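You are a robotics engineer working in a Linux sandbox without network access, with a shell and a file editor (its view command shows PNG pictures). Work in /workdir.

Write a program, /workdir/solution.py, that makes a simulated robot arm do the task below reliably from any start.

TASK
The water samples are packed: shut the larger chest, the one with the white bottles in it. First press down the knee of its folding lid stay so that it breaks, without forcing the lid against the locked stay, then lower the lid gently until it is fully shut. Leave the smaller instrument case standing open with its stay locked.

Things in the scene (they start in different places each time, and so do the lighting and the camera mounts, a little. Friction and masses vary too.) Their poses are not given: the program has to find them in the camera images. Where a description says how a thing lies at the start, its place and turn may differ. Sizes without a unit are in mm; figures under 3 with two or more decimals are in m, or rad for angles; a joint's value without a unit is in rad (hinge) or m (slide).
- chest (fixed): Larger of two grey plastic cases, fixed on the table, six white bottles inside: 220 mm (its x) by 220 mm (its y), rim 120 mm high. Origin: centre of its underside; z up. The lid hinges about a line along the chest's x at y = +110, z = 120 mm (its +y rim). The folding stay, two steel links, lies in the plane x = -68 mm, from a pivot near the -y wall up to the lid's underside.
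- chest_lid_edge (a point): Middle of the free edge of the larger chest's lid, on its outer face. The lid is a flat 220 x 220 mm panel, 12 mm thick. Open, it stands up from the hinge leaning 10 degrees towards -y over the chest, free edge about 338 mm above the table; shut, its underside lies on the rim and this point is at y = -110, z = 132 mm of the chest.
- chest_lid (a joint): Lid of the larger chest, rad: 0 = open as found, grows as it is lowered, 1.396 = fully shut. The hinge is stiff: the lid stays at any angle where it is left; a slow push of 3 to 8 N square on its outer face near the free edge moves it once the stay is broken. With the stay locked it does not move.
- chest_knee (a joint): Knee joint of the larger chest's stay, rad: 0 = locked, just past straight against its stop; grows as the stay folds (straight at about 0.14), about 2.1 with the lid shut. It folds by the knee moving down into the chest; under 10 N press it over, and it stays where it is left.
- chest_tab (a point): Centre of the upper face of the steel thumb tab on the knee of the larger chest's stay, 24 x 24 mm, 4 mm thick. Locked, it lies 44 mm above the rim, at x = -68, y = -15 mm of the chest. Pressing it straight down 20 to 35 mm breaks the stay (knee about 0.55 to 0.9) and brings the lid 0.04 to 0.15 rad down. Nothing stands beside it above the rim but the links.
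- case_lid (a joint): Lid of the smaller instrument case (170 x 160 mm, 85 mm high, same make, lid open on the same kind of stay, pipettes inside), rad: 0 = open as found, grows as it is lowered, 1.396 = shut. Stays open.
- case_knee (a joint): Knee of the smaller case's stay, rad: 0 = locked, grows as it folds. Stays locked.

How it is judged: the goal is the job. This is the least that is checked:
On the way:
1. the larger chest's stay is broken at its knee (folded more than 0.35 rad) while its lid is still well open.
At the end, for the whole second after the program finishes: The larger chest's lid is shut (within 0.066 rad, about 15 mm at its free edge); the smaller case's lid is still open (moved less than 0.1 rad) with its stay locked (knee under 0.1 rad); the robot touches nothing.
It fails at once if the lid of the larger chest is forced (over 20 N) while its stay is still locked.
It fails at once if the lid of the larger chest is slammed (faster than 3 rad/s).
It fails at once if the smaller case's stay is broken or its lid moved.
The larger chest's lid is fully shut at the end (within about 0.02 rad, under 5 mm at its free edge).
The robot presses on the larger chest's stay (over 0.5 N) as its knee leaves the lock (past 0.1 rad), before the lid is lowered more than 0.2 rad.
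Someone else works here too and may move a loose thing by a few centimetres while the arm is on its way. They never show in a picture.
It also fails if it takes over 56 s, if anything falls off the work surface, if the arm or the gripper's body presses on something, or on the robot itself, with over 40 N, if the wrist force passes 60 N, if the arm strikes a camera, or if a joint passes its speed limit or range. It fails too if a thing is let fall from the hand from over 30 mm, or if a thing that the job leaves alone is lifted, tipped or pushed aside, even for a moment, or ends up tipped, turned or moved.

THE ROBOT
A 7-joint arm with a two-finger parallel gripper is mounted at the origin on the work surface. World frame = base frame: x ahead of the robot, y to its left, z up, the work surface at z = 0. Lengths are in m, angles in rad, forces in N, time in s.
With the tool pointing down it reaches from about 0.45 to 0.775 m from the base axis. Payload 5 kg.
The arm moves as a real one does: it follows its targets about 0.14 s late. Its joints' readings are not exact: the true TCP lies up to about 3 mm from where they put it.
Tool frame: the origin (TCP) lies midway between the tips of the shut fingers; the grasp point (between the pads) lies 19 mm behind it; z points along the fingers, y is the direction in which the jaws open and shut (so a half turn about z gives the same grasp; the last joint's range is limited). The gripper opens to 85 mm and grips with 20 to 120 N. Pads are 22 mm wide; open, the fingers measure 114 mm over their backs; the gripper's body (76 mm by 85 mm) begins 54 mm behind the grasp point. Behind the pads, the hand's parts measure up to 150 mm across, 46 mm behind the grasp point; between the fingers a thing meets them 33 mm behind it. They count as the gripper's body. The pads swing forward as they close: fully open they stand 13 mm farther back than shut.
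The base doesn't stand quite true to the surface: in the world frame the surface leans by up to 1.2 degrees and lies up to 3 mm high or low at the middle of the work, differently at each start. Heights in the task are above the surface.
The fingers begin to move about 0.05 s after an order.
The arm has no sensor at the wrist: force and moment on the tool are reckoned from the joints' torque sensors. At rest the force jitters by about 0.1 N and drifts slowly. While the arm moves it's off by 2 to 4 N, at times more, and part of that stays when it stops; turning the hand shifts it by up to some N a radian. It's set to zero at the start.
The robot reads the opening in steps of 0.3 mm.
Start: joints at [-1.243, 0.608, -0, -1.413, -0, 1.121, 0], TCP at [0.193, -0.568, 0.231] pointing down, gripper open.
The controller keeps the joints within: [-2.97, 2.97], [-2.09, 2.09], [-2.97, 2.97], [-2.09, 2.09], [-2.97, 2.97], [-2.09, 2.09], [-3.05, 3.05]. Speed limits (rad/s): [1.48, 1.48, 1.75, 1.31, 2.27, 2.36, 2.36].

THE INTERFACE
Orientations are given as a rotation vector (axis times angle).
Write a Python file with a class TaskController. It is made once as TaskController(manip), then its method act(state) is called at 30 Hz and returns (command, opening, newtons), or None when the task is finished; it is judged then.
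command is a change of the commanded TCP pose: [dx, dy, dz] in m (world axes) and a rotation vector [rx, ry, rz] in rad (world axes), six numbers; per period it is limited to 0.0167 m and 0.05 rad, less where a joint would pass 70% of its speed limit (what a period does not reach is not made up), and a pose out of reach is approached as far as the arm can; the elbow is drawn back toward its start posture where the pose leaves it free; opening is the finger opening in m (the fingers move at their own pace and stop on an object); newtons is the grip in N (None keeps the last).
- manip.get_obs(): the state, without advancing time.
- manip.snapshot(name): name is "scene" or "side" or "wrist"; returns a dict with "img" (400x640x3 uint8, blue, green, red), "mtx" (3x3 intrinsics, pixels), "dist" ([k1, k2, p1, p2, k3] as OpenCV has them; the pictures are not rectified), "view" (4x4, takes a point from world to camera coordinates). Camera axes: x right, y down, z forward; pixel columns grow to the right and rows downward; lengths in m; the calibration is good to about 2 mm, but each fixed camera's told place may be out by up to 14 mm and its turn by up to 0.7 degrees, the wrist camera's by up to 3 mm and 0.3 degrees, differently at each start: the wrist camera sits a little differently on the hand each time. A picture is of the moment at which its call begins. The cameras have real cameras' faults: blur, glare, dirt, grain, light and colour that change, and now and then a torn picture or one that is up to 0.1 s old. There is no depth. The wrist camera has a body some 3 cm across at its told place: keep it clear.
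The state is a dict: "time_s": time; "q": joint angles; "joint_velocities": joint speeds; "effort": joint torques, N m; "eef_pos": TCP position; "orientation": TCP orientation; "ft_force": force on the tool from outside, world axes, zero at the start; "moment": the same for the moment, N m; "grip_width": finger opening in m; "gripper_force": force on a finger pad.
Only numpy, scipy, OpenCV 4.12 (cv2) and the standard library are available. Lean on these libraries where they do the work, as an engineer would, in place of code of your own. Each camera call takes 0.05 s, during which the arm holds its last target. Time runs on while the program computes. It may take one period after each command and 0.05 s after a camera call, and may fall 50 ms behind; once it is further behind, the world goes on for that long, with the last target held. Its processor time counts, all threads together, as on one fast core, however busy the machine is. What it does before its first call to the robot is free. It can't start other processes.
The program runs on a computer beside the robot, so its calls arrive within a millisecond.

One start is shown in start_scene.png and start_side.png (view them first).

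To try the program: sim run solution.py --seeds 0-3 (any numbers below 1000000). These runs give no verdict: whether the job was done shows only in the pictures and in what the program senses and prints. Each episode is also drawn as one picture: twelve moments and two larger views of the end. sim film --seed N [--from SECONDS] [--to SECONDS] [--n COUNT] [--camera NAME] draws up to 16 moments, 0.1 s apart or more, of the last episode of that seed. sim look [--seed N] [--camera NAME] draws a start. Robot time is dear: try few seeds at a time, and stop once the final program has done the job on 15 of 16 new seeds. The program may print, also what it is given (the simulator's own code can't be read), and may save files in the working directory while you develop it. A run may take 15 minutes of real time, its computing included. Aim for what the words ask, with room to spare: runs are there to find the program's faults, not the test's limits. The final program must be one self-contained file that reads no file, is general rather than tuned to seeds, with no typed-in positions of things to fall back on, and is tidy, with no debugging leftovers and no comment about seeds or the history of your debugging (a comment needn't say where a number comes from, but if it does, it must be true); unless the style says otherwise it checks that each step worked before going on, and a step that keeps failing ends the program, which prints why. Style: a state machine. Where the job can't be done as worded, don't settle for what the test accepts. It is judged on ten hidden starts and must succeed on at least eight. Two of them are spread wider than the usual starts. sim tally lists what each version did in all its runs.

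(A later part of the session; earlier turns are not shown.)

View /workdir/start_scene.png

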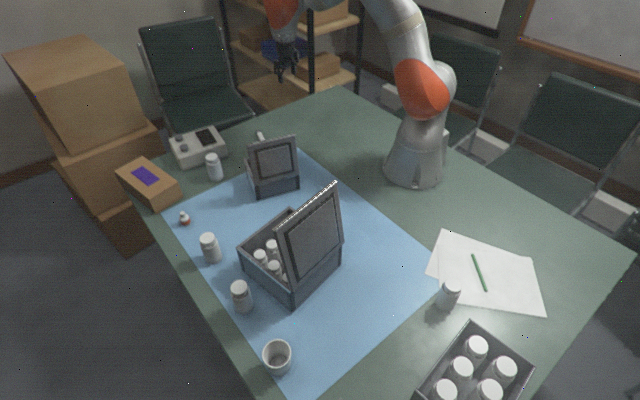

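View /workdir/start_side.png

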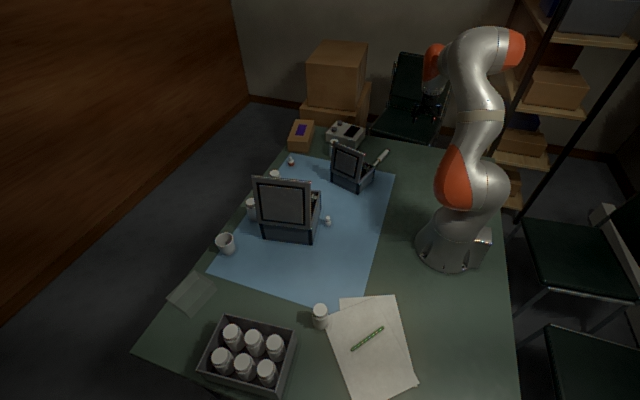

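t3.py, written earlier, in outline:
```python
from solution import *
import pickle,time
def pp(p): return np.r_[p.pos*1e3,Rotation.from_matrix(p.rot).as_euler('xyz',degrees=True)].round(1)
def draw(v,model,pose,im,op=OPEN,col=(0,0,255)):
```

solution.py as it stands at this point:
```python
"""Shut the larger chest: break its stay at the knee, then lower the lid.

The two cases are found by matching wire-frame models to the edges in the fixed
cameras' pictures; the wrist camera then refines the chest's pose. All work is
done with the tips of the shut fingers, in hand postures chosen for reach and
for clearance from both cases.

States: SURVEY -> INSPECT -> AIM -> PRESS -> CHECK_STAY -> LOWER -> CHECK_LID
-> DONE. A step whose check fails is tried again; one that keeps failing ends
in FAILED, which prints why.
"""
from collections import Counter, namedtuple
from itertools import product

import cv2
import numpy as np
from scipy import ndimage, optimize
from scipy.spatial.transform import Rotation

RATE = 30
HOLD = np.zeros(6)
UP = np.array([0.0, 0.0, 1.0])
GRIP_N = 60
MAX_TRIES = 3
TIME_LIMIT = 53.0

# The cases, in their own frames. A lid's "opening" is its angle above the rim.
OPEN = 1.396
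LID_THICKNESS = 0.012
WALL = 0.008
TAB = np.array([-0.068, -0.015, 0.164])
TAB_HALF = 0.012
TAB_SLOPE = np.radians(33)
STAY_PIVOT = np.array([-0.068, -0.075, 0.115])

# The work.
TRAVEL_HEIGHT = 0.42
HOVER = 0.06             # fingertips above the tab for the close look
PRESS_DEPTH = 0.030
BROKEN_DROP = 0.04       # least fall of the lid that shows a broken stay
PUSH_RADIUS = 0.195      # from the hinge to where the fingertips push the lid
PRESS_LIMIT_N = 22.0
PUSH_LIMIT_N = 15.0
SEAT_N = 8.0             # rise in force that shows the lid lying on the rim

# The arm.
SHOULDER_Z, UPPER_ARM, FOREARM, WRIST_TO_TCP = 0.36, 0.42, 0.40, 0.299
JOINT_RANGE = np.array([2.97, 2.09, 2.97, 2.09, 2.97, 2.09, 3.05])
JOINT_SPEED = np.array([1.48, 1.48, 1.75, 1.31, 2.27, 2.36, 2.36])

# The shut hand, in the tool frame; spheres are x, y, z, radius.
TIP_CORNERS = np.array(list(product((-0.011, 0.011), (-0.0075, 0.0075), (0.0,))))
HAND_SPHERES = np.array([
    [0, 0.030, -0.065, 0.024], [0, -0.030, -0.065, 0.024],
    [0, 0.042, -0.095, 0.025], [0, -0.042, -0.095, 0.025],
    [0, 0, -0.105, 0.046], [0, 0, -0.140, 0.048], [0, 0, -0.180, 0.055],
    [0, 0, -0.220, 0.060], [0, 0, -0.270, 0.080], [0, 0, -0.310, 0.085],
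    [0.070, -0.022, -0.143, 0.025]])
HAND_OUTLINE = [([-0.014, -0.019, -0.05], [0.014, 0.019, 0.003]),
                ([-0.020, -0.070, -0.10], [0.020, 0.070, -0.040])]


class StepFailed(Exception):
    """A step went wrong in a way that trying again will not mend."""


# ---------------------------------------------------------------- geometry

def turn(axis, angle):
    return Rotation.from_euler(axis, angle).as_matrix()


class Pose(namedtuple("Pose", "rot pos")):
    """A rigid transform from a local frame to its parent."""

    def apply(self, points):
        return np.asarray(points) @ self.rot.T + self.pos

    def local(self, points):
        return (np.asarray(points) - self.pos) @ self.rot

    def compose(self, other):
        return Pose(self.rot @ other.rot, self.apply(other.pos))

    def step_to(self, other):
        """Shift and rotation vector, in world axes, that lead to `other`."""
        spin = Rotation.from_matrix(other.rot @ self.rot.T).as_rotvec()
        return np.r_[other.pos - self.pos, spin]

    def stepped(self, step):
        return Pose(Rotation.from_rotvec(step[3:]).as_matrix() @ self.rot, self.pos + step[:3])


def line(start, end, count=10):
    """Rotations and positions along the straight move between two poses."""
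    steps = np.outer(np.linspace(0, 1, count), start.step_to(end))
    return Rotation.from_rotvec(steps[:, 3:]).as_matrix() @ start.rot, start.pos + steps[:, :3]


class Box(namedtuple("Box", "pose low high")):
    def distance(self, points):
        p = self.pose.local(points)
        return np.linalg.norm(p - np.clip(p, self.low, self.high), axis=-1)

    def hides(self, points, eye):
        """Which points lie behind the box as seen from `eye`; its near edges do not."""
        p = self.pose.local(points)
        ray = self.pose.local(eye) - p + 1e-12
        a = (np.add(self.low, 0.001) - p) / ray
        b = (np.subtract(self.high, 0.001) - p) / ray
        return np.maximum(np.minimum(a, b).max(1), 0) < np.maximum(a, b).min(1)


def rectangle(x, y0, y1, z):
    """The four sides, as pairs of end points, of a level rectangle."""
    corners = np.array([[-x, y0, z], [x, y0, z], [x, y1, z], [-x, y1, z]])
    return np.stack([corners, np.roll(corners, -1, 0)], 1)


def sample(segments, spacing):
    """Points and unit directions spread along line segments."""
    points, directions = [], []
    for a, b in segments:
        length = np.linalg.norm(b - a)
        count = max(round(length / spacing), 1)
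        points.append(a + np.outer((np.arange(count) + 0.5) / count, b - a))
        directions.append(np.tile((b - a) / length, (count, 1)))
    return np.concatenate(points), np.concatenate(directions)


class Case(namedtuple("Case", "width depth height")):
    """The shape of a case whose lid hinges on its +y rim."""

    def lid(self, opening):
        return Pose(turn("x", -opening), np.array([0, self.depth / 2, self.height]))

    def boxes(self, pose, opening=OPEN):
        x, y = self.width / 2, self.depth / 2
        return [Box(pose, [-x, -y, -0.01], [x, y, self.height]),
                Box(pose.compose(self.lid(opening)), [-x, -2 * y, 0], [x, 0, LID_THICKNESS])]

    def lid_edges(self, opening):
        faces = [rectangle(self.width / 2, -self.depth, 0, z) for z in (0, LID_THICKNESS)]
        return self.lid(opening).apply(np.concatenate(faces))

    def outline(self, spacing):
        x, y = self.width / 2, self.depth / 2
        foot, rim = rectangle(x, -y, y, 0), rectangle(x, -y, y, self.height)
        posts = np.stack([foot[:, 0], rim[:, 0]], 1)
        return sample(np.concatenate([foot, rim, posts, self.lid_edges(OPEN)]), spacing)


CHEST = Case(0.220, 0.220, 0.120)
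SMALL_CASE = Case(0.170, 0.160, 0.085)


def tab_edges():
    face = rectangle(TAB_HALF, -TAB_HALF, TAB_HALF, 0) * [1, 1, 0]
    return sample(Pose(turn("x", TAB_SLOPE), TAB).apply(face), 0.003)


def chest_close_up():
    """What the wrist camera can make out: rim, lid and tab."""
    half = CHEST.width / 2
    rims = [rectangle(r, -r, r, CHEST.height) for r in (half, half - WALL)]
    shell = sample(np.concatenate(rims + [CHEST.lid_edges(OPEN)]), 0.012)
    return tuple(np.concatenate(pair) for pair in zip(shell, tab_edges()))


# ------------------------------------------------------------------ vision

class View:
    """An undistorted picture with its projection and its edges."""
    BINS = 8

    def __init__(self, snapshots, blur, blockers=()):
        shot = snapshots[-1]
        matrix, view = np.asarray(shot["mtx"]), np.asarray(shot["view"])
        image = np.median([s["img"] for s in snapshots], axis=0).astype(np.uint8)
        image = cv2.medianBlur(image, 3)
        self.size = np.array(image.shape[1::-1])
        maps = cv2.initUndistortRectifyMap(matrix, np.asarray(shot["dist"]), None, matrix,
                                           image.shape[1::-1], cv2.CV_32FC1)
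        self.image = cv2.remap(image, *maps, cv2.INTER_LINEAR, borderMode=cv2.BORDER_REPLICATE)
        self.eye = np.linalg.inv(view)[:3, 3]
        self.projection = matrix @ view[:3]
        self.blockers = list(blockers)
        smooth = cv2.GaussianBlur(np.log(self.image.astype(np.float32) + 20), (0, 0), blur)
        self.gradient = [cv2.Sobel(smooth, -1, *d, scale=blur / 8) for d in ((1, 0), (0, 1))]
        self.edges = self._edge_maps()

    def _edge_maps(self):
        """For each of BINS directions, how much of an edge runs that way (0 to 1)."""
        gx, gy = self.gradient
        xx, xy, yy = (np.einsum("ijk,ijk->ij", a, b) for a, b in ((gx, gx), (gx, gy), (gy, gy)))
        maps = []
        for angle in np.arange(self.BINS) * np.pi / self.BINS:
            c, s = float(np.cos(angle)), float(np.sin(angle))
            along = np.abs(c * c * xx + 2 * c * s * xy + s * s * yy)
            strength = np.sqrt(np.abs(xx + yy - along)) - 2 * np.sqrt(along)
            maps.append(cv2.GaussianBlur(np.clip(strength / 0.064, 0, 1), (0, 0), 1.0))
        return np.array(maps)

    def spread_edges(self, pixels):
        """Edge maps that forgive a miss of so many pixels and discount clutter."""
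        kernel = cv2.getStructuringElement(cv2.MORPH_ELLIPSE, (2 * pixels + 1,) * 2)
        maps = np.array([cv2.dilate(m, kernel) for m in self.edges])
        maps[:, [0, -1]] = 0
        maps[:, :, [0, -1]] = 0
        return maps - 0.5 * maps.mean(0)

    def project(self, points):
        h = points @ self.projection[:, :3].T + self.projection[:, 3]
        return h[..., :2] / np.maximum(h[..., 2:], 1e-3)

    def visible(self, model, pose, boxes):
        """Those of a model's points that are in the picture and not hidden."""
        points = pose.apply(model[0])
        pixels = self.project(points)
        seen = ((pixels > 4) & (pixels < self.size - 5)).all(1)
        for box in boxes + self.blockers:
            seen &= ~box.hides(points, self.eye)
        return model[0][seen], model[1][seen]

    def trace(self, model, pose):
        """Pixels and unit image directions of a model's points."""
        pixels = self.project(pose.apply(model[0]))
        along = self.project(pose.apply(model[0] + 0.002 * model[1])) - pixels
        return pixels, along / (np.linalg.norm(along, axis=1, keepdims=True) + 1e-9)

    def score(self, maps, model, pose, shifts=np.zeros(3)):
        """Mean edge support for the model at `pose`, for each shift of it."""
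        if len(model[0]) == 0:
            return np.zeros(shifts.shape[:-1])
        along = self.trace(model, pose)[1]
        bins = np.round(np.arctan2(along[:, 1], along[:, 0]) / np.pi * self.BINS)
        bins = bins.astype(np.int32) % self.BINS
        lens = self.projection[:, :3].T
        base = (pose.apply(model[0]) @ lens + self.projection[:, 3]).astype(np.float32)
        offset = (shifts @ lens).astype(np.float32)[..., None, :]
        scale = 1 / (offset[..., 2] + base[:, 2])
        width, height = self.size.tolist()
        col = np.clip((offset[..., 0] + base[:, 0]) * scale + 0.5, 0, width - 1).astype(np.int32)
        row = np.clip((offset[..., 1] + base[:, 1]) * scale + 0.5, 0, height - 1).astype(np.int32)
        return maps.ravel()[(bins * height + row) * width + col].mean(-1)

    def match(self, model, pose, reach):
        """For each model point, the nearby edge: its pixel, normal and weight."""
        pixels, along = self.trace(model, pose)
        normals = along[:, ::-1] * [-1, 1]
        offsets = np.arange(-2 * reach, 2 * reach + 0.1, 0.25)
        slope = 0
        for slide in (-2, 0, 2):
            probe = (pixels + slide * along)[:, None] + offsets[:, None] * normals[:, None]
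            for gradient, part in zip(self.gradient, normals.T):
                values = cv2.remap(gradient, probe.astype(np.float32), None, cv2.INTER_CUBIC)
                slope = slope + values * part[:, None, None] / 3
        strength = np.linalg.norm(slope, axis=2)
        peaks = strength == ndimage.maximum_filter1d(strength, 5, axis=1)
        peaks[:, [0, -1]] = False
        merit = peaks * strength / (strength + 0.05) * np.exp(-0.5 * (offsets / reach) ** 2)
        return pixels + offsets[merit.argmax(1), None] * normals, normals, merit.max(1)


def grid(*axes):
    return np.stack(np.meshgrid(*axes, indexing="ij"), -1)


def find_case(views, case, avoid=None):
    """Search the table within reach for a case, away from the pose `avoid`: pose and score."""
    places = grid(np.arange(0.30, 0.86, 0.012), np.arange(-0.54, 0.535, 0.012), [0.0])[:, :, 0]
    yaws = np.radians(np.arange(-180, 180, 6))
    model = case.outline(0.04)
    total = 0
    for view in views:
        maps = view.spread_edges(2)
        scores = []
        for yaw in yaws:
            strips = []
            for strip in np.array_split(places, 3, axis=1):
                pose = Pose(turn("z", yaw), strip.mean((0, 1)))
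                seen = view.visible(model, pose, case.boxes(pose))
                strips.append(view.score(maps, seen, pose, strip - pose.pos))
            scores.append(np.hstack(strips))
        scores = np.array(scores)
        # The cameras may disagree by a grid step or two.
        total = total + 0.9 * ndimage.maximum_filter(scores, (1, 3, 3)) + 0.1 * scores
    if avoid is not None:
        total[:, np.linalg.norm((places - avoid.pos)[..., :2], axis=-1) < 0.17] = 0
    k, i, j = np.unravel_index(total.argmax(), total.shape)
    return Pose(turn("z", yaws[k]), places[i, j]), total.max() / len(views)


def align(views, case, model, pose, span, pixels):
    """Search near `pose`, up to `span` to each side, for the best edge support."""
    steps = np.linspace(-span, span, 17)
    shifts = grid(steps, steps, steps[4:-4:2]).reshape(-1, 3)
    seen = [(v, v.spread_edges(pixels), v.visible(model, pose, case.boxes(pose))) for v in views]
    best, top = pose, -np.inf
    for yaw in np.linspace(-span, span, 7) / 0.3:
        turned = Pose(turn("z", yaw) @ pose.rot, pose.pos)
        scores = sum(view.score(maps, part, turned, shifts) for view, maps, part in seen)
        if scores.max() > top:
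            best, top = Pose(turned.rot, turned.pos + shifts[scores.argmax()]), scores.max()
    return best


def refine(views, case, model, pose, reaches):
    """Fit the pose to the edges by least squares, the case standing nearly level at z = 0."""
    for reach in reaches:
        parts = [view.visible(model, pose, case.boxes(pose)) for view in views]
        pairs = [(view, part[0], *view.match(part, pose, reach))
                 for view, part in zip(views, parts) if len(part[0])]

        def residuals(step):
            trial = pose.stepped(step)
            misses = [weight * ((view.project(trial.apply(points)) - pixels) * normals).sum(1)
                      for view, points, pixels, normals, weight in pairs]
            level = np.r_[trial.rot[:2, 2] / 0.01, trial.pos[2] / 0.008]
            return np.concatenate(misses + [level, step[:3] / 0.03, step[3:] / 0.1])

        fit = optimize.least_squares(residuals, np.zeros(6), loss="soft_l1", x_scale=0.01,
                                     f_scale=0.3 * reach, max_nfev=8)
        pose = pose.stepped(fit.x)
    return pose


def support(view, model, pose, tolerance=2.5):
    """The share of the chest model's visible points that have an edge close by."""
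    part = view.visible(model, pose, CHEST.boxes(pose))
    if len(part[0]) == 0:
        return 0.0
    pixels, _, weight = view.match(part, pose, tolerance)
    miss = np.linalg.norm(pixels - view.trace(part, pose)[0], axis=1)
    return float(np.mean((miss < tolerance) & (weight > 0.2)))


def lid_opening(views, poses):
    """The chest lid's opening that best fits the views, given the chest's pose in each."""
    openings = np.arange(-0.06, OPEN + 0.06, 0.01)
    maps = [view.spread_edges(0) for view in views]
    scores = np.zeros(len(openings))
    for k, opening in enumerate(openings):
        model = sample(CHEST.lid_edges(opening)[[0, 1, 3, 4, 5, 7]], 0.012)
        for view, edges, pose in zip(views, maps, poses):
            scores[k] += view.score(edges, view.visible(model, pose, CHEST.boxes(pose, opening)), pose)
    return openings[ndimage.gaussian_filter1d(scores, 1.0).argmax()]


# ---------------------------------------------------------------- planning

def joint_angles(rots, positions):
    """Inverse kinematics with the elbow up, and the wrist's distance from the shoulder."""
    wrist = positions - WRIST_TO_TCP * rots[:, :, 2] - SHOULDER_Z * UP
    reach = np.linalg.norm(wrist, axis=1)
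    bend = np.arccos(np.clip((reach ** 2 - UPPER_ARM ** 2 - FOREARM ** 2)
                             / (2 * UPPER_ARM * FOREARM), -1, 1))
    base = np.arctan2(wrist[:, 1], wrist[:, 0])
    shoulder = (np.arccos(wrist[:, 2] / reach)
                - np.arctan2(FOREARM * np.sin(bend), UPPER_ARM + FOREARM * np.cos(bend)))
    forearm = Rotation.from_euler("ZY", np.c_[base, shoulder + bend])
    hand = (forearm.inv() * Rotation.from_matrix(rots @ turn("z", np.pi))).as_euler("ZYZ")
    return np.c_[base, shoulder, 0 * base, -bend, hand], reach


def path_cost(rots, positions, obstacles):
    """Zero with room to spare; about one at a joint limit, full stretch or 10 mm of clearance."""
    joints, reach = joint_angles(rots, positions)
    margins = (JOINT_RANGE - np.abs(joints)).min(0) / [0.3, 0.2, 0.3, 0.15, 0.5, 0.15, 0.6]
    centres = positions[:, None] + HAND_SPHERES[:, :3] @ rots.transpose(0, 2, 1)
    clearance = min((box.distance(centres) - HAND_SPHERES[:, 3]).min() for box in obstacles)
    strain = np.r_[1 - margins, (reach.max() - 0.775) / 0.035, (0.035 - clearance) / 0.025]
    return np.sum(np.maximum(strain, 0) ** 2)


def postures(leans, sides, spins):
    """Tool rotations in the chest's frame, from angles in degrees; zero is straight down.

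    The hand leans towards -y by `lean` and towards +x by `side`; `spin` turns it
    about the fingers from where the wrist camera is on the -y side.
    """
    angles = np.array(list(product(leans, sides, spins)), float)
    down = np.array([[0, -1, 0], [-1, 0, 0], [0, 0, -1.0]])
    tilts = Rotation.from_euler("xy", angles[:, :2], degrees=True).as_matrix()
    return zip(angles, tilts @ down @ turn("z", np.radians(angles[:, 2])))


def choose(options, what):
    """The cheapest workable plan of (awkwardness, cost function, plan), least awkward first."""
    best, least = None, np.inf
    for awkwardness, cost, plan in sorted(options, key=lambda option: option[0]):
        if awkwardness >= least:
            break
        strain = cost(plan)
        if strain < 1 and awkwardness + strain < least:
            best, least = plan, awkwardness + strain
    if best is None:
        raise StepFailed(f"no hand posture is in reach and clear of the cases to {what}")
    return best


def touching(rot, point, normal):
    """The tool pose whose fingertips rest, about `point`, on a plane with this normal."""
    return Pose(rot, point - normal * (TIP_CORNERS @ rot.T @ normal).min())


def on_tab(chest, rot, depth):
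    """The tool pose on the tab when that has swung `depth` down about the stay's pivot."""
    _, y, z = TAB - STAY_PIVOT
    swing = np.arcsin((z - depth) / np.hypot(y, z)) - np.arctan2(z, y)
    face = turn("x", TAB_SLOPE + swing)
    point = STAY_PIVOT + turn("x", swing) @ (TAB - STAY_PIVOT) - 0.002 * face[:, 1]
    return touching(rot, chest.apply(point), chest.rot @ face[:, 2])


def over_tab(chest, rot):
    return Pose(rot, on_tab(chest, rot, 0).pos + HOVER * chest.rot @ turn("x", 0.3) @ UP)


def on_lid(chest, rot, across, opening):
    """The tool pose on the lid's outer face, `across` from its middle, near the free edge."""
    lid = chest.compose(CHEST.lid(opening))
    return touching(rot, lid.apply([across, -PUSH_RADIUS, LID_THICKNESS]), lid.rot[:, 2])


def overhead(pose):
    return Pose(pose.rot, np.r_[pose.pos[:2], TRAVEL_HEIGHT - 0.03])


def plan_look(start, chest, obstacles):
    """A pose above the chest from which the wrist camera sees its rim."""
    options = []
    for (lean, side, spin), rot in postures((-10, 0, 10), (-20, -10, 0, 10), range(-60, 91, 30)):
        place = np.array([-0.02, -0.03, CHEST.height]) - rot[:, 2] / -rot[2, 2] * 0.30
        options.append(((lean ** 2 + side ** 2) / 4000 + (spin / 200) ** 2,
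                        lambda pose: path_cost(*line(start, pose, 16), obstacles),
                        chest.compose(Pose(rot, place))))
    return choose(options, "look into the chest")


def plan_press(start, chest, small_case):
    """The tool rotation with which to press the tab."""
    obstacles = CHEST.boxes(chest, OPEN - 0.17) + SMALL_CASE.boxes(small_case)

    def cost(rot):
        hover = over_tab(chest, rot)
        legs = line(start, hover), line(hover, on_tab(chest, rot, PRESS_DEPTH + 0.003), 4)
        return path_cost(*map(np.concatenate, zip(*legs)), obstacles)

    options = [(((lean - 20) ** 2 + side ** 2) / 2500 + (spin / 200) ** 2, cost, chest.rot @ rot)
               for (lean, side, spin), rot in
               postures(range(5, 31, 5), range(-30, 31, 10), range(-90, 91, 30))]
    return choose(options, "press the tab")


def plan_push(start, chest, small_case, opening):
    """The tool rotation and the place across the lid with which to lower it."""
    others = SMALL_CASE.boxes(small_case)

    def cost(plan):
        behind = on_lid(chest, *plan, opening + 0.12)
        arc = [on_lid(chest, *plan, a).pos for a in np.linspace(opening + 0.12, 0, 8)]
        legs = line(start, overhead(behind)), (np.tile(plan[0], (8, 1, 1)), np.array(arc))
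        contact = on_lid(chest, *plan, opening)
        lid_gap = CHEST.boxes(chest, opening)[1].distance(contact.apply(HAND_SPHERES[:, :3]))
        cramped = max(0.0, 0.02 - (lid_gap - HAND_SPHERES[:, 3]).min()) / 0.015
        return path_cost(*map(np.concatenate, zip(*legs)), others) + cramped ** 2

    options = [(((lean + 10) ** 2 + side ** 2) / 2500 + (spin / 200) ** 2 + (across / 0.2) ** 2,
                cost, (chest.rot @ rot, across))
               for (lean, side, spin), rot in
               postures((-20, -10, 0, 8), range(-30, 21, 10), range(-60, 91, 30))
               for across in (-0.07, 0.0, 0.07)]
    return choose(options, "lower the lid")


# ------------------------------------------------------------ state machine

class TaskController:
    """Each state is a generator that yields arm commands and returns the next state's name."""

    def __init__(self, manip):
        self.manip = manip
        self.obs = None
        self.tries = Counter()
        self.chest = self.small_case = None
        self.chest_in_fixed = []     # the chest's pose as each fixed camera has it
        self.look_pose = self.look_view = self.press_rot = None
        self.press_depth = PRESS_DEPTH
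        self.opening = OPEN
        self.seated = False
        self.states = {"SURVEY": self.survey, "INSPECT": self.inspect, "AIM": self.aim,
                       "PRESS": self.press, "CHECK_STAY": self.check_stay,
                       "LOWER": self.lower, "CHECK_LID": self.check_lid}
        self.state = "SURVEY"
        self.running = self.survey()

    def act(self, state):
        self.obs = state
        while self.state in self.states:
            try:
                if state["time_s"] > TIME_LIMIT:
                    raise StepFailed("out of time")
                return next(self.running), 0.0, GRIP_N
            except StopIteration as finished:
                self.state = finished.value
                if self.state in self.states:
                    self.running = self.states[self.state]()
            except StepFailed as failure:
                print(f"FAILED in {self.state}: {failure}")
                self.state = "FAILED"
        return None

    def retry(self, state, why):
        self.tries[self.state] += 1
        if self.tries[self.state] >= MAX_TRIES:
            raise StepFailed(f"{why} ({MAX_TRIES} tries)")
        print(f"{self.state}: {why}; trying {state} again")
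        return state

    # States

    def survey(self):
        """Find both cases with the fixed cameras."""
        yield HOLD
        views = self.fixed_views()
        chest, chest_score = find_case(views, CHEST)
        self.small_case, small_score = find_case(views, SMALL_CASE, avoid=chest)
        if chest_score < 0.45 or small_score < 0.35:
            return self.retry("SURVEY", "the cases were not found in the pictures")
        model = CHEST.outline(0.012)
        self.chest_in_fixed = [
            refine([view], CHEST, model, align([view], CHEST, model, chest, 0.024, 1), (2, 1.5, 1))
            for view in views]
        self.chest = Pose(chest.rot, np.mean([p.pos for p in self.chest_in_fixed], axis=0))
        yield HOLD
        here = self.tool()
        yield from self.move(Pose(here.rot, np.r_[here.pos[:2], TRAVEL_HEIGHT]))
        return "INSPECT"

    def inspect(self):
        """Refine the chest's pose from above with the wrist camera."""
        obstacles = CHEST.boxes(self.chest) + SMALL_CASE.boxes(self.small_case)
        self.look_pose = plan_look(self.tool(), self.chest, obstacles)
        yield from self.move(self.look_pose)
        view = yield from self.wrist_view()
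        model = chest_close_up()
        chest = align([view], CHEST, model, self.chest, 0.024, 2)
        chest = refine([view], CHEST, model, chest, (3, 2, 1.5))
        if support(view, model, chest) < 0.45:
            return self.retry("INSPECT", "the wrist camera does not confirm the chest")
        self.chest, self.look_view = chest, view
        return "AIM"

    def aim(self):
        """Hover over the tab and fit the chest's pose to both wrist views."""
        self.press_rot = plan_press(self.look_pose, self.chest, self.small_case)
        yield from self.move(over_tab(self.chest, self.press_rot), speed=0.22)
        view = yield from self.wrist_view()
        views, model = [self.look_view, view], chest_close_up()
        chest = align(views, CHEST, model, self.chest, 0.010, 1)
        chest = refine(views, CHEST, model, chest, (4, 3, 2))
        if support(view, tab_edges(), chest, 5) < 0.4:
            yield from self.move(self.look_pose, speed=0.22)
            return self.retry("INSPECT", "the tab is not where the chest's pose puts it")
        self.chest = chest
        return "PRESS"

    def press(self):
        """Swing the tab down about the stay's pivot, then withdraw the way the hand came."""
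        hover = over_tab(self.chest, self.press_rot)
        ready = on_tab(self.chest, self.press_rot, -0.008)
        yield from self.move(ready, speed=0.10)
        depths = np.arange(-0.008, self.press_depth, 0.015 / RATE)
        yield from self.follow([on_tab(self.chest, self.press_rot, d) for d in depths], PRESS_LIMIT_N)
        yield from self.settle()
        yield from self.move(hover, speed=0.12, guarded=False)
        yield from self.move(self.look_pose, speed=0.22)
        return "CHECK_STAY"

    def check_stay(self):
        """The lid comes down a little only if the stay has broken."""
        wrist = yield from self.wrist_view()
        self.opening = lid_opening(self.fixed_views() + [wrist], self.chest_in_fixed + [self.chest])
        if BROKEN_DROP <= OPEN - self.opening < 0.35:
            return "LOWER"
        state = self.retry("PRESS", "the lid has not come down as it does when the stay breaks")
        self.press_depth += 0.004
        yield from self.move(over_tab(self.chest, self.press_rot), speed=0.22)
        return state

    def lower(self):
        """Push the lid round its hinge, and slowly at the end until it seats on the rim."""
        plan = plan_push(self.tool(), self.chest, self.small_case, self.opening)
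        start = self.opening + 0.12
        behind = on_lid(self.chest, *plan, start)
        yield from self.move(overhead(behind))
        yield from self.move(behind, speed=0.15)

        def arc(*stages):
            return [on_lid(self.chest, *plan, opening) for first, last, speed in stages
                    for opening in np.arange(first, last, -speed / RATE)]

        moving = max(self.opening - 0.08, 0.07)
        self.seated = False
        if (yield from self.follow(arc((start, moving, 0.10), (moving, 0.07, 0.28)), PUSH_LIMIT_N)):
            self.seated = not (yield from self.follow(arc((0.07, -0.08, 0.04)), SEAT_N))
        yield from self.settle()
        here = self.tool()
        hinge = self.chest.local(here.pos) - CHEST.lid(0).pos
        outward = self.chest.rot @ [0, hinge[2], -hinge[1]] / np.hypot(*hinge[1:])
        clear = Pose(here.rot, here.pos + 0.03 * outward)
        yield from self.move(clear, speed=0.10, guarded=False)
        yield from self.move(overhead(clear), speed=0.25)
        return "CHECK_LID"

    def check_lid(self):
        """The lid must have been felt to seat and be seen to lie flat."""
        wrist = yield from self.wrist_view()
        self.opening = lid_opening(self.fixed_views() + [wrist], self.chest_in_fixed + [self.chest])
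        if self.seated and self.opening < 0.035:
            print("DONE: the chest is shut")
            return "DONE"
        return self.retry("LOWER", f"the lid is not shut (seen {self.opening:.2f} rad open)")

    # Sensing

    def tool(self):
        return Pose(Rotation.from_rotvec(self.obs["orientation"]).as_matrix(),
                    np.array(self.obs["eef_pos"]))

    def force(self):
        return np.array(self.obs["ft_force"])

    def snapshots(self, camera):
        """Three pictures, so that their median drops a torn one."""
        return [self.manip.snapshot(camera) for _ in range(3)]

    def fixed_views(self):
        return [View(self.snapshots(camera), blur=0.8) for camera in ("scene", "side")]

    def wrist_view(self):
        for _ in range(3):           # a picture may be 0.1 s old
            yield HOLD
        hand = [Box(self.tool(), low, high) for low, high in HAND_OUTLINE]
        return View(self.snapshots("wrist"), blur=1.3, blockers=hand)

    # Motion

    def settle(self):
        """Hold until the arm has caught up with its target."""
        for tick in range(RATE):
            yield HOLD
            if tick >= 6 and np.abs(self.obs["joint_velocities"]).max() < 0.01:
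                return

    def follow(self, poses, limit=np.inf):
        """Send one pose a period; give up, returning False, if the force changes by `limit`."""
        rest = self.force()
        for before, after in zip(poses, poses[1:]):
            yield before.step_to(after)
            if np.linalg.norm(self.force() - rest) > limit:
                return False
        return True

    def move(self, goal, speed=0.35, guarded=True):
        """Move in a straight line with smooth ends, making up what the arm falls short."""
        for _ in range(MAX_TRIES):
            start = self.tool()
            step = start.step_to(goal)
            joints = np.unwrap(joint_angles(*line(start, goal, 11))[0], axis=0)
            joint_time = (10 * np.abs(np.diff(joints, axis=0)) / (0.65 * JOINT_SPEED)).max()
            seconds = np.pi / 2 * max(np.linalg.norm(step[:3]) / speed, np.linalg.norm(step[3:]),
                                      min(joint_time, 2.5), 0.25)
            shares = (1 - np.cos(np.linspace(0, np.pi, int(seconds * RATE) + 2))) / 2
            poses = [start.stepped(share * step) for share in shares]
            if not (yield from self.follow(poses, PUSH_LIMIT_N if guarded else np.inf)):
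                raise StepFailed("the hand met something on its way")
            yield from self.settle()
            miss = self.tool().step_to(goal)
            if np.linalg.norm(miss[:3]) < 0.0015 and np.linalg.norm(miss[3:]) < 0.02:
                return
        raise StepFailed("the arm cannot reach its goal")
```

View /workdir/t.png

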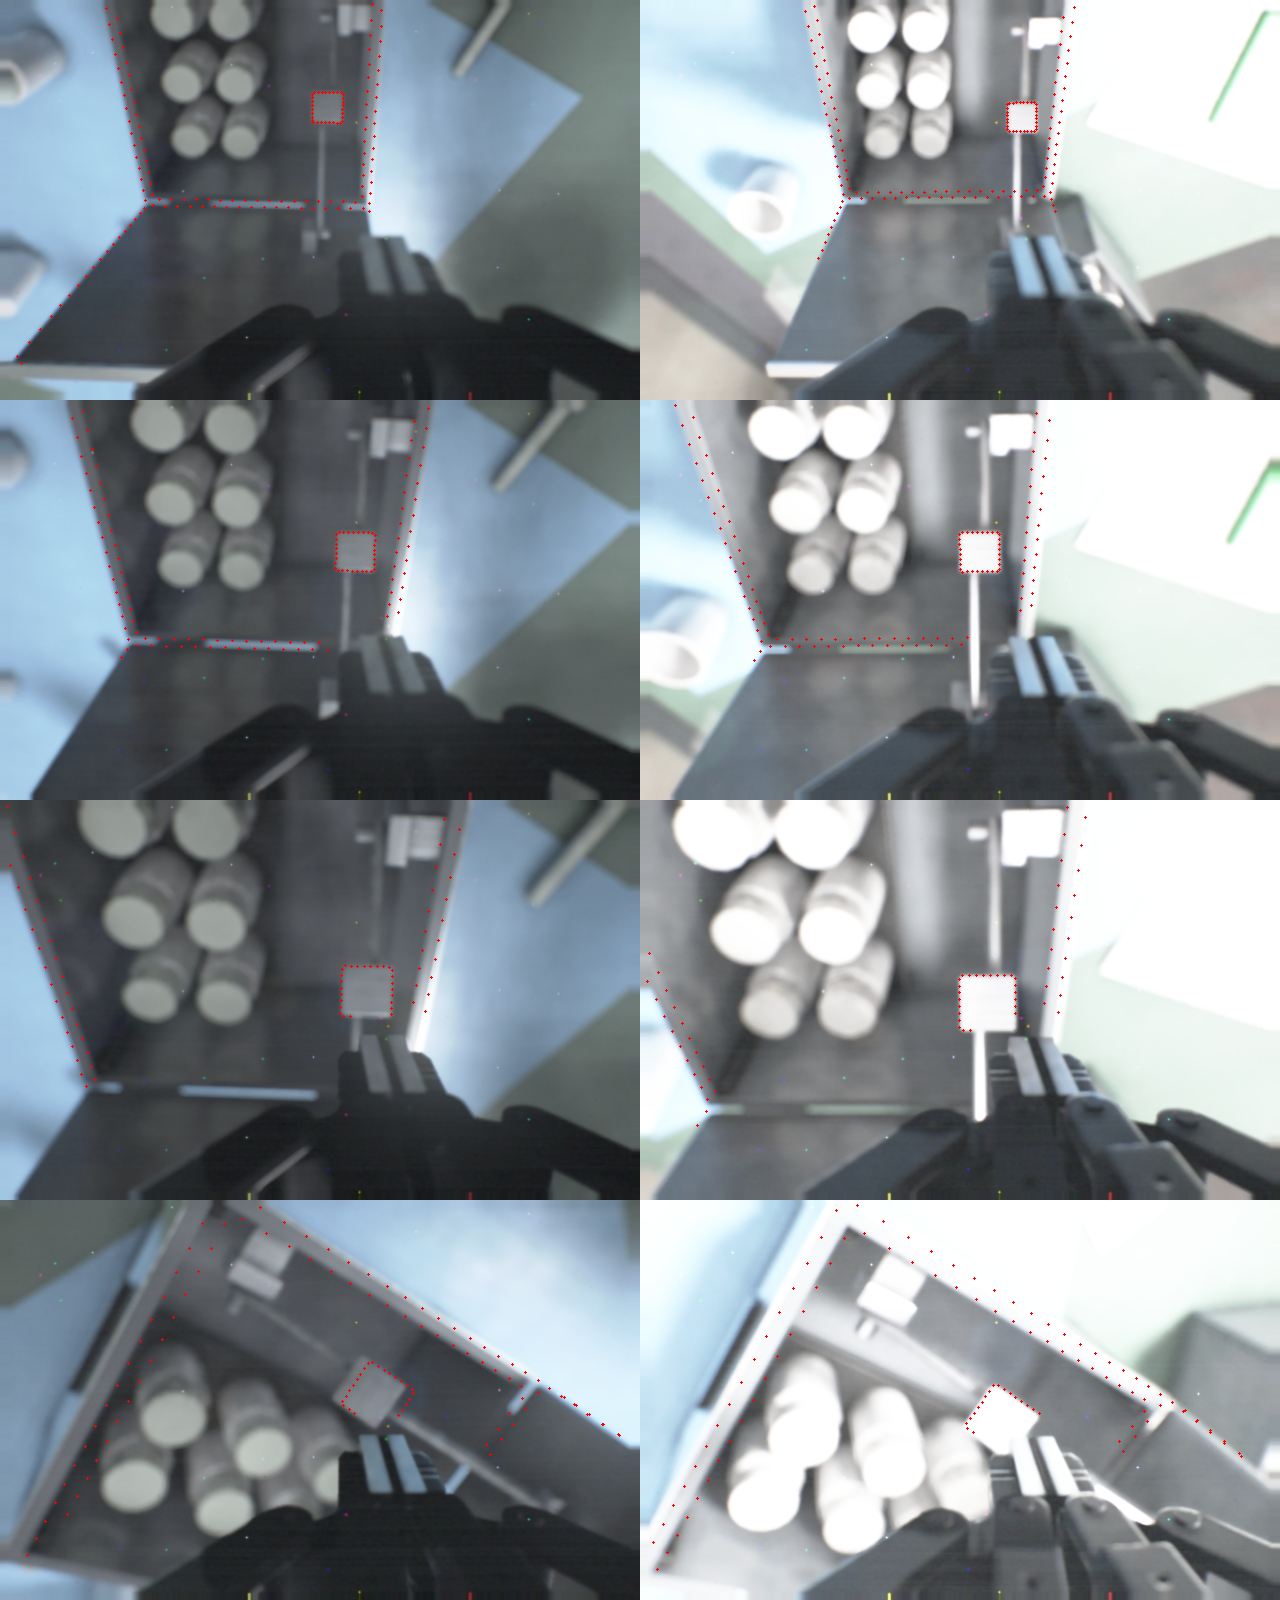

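```bash
cd /workdir; cat > t4.py <<'E'
from t3 import *
rows=[];rect=[]
for k in (0,2,3,8,10,12):
    d=pickle.load(open(f'data/g{k}.pkl','rb'))
    vs=[View(d[n],.8) for n in('scene','side')]
    c,cs=find_case(vs,CHEST);m=CHEST.outline(.012)
    for v,n in zip(vs,('scene','side')):
        f=refine([v],CHEST,m,align([v],CHEST,m,c,.024,1),(2,1.5,1))
        raw=cv2.undistort(np.mean([s['img'] for s in d[n]],0).astype('uint8'),np.array(d[n][0]['mtx']),np.array(d[n][0]['dist']))
        u0=(v.project(f.apply([0,0.03,.17]))-75).astype(int)
        im=cv2.resize(raw[u0[1]:u0[1]+150,u0[0]:u0[0]+150],None,fx=3,fy=3,interpolation=cv2.INTER_CUBIC)
        im=cv2.convertScaleAbs(im,alpha=130/im.mean())
        for u in v.trace(v.visible(m,f,CHEST.boxes(f)),f)[0]: cv2.circle(im,tuple(np.round((u-u0+.5)*3-.5).astype(int).tolist()),1,(0,0,255),-1)
        rows.append(im)
cv2.imwrite('t.png',np.vstack([np.hstack(rows[i:i+4]) for i in (0,4,8)]))
E
python3 t4.py
```

View /workdir/t.png

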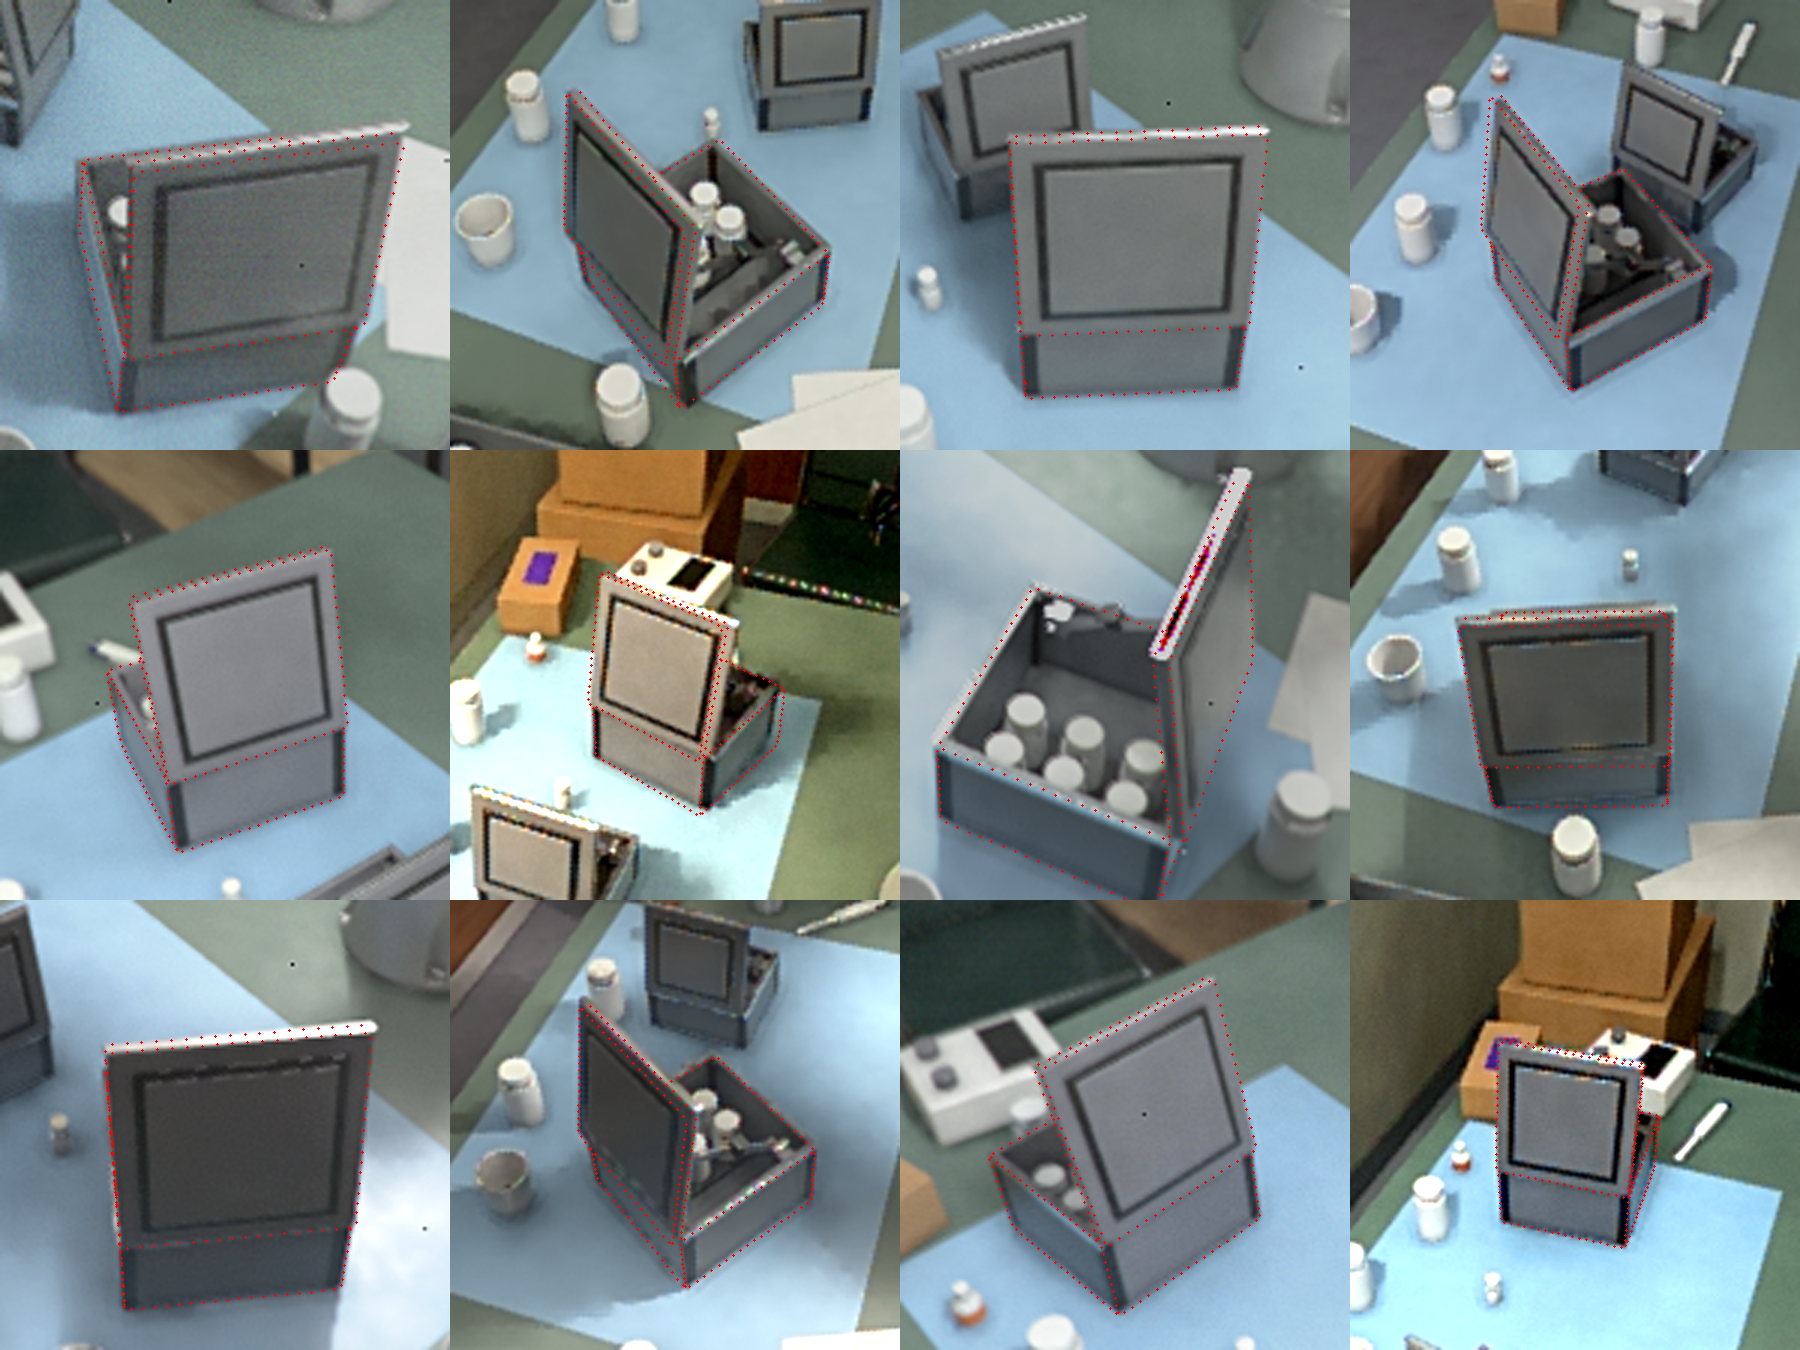

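```bash
cd /workdir; python3 - <<'E'
s=open('solution.py').read()
s=s.replace('''        smooth = cv2.GaussianBlur(np.log(self.image.astype(np.float32) + 20), (0, 0), blur)
        self.gradient = [cv2.Sobel(smooth, -1, *d, scale=blur / 8) for d in ((1, 0), (0, 1))]
''','''        smooth = cv2.GaussianBlur(self.image.astype(np.float32), (0, 0), blur)
        brightness = cv2.blur(smooth, (15, 15)) + 20
        self.gradient = [cv2.Sobel(smooth, -1, *d, scale=blur / 8) / brightness
                         for d in ((1, 0), (0, 1))]
''')
open('solution.py','w').write(s)
E
cat > t5.py <<'E'
from t3 import *
acc=[]
for k in range(14):
    d=pickle.load(open(f'data/g{k}.pkl','rb'))
    vs=[View(d[n],.8) for n in('scene','side')]
    c,cs=find_case(vs,CHEST);m=CHEST.outline(.012)
    for v in vs:
        f=refine([v],CHEST,m,align([v],CHEST,m,c,.024,1),(2,1.5,1))
        L=f.compose(CHEST.lid(OPEN))
        e=L.local(v.eye)-[0,-.11,0]
        if e[2]/np.linalg.norm(e)<.6: continue
        P=grid(np.arange(-.12,.1201,.001),np.arange(-.23,.0101,.001),[.012])[:,:,0]
        im=cv2.remap(v.image,v.project(L.apply(P)).astype('float32'),None,cv2.INTER_LINEAR).mean(2);acc.append(im/im[80:160,80:160].mean())
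a=np.median(acc,0);print(len(acc))
for n,p,o in(('x',a[:,80:160].mean(1),-120),('y',a[80:160].mean(0),-230)):
    for lo,hi in((15,55),(185,225)):
        i=lo+p[lo:hi].argmin();w=np.where(p[lo:hi]<(1+p[i])/2)[0]+lo+o;print(n,i+o,w.min(),w.max())
E
python3 t5.py; OMP_NUM_THREADS=1 python3 t3.py
```

```text
21
x -87 -91 -83
x 85 81 90
y -196 -202 -192
y -23 -28 -19
(array([[-1.243,  0.608, -0.   , -1.414,  0.   ,  1.12 ,  0.   ]]), array([0.624])) [-1.243  0.608  0.    -1.413  0.     1.121  0.   ]
0 0.64 0.67 [468. -96.  30.] [471.2 276.7 -14.9   0.3   0.2 -30.8] [491.8 287.9  -8.7  -0.1   0.4 -32.7] 1.40 1.0
1 0.61 0.64 [480. 144.  12.] [ 602.6 -286.   -16.9    0.8   -0.3   31.1] [ 583.9 -317.7  -19.8    0.3    0.9   21.5] 1.40 1.0
2 0.67 0.57 [ 456. -120.  -18.] [486.6 134.6 -19.4   1.3   0.5 -38. ] [511.8 140.7  -0.6   1.3   2.3 -39.2] 1.39 1.0
3 0.63 0.63 [552. 144.   0.] [ 480.2 -223.1   -9.2    1.    -1.4  -14. ] [ 466.7 -221.2    1.7    0.2    0.1  -21.5] 1.40 0.9
4 0.63 0.60 [468. 336. -24.] [ 585.5 -263.2  -10.     0.2    0.6   16.5] [ 583.6 -253.2  -10.8    0.1   -0.1   12.6] 1.45 1.0
5 0.59 0.61 [ 564. -144.  -18.] [636.2  92.1  -6.9  -0.1   1.1  -9.7] [650.2 105.8 -22.8   0.8   1.   -6.8] 1.41 0.9
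6 0.60 0.60 [576. 144.  -6.] [510.  -94.2  -7.6   0.6  -0.3  -8.5] [ 532.8 -100.7  -15.2    0.6   -0.1   -8.7] 1.43 1.0
7 0.63 0.63 [ 552. -216.  -12.] [546.2  79.9 -12.7   0.1   0.4  -7. ] [551.2  66.7 -28.7   0.3   0.   -7.8] 1.38 0.9
8 0.64 0.64 [ 576. -288.  -18.] [540.8 257.   -8.8  -0.6   0.3  22.4] [519.9 244.7 -15.2   0.2   0.8  18.9] 1.39 0.9
9 0.61 0.59 [600. 156.  -6.] [ 628.1 -131.4  -13.5    0.4   -0.1   32.8] [ 639.7 -124.5  -24.3    0.5    0.8   30.7] 1.42 0.9
10 0.66 0.63 [ 636. -192.   -6.] [513.2 154.1 -12.7   0.3  -0.  -32.7] [539.9 164.5 -11.1  -0.2  -0.7 -33.8] 1.40 0.9
11 0.66 0.56 [ 588. -312.   -6.] [537.7 287.3  -7.1   0.6   1.  -25. ] [539.8 293.1 -14.4   1.    1.8 -24.6] 1.41 1.0
12 0.62 0.64 [528. 252.  -6.] [ 604.1 -287.9   -8.5    0.6    0.1    5. ] [ 601.2 -284.6    0.     0.3    0.9    3.2] 1.42 0.9
13 0.64 0.59 [468. 180.   0.] [ 538.6 -222.3   -8.8   -0.4   -0.     8.1] [ 557.9 -224.5   -8.4   -0.3   -0.9   11.1] 1.41 1.0
[ 596.4 -286.2   -4.6   -0.6    0.    27.6] [ 596.  -287.7   -3.2   -0.6    0.3   27.5] [ 0.542 -0.33   0.16 ] [ 0.542 -0.33   0.161] 0.8922155688622755 1.0
[497.3 284.6   0.2  -0.9   0.  -29.6] [496.4 281.7   4.   -1.1  -0.  -29.2] [0.432 0.308 0.164] [0.431 0.304 0.168] 0.7515151515151515 1.0
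```

```bash
cd /workdir; python3 - <<'E'
s=open('solution.py').read()
s=s.replace('''        smooth = cv2.GaussianBlur(self.image.astype(np.float32), (0, 0), blur)
        brightness = cv2.blur(smooth, (15, 15)) + 20
''','''        # Blur spreads light, not pixel values: edges lie true in the squared picture.
        smooth = cv2.GaussianBlur((self.image.astype(np.float32) + 10) ** 2, (0, 0), blur)
        brightness = 2 * cv2.blur(smooth, (9, 9)) + 1000
''')
s=s.replace('''        faces = [rectangle(self.width / 2, -self.depth, 0, z) for z in (0, LID_THICKNESS)]
        return self.lid(opening).apply(np.concatenate(faces))
''','''        """The lid's two faces and the two borders of the dark frame on the outer one."""
        rings = [rectangle(self.width / 2 - inset, inset - self.depth, -inset, z)
                 for inset, z in ((0, 0), (0, LID_THICKNESS), *product(FRAME_INSETS, [LID_THICKNESS]))]
        return self.lid(opening).apply(np.concatenate(rings))
''')
s=s.replace("WALL = 0.008\n","FRAME_INSETS = (0.019, 0.029)\nWALL = 0.008\n")
s=s.replace("np.linspace(-span, span, 7) / 0.3","np.linspace(-span, span, 9) / 0.18")
s=s.replace("model = sample(CHEST.lid_edges(opening)[[0, 1, 3, 4, 5, 7]], 0.012)","model = sample(CHEST.lid_edges(opening), 0.012)")
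s=s.replace('''        self.chest = Pose(chest.rot, np.mean([p.pos for p in self.chest_in_fixed], axis=0))
''','''        scene, side = self.chest_in_fixed
        self.chest = scene.stepped(scene.step_to(side) / 2)
''')
s=s.replace("model = case.outline(0.04)","model = case.outline(0.045)")
open('solution.py','w').write(s)
E
OMP_NUM_THREADS=1 python3 t3.py
```

```text
(array([[-1.243,  0.608, -0.   , -1.414,  0.   ,  1.12 ,  0.   ]]), array([0.624])) [-1.243  0.608  0.    -1.413  0.     1.121  0.   ]
0 0.65 0.68 [468. -96.  30.] [480.  284.5   4.1   0.7   0.7 -29.7] [489.9 292.3   0.2  -0.5   1.5 -30.9] 1.39 1.3
1 0.65 0.63 [480. 144.  12.] [ 600.6 -291.   -19.7    0.9   -0.8   30.7] [ 584.4 -321.9  -22.4    0.4    1.1   21.5] 1.38 1.1
2 0.69 0.62 [ 456. -120.  -18.] [486.4 134.9 -20.2   1.4   0.6 -38. ] [511.4 143.6   7.3   0.2   0.8 -39.2] 1.38 1.1
3 0.68 0.66 [552. 144.   0.] [ 479.6 -224.4   -9.8    0.4   -1.5  -13.6] [ 473.4 -228.4   -1.7    0.5   -0.5  -15.5] 1.38 1.1
4 0.68 0.63 [468. 336. -24.] [ 586.5 -262.4   -5.     0.9   -0.2   13.2] [ 584.5 -254.8  -12.9    0.8   -0.2   12.6] 1.40 1.1
5 0.55 0.60 [ 564. -144.  -12.] [638.2  98.2 -13.6   1.3   0.4  -9.9] [660.1  97.8 -33.2   1.4   1.3  -7.8] 1.40 1.1
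6 0.66 0.60 [576. 144.  -6.] [510.9 -91.   -4.3   0.7  -0.2  -8.2] [532.6 -98.7 -13.    0.9  -0.1  -8.7] 1.40 1.2
7 0.62 0.65 [ 552. -216.  -12.] [549.9  85.    0.5   0.7  -0.2  -6.4] [544.9  78.6 -11.8   0.9   0.3  -6.9] 1.40 1.1
8 0.61 0.66 [ 564. -288.  -18.] [541.9 258.5  -5.5  -0.6   0.3  22.2] [525.5 245.3  -3.2  -0.3   0.6  22.2] 1.39 1.2
9 0.65 0.64 [600. 156.  -6.] [ 628.7 -129.1  -11.1    0.6   -0.4   32.5] [ 641.2 -128.4  -28.6    0.6    0.7   31. ] 1.39 1.1
10 0.65 0.64 [ 636. -192.   -6.] [514.  155.  -11.7   0.1  -0.1 -32.6] [542.5 162.  -14.7   0.9   1.3 -32.6] 1.41 1.2
11 0.65 0.62 [ 576. -312.   -6.] [541.4 288.8  -2.6   0.5   0.3 -24.4] [539.3 294.3  -8.3   0.7   1.4 -24.7] 1.40 1.2
12 0.69 0.68 [528. 252. -12.] [ 604.7 -287.    -6.5    0.2    0.1    5. ] [ 631.8 -315.7  -19.7    0.2    0.5   14.2] 1.40 1.2
13 0.60 0.55 [468. 180.   0.] [ 538.3 -224.5  -11.3   -0.4   -0.8    8.3] [ 558.  -225.2   -8.2   -0.1   -0.7   11. ] 1.41 1.1
[ 591.7 -278.8   -3.4    2.1    0.2   28.2] [ 591.2 -279.8   -2.6    2.1    0.4   28.4] [ 0.542 -0.329  0.16 ] [ 0.542 -0.33   0.161] 0.8988095238095238 1.0
[497.4 284.6   0.1  -1.    0.  -29.7] [496.4 281.5   4.1  -1.1  -0.  -29.2] [0.432 0.308 0.164] [0.431 0.304 0.168] 0.7515151515151515 1.0
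```

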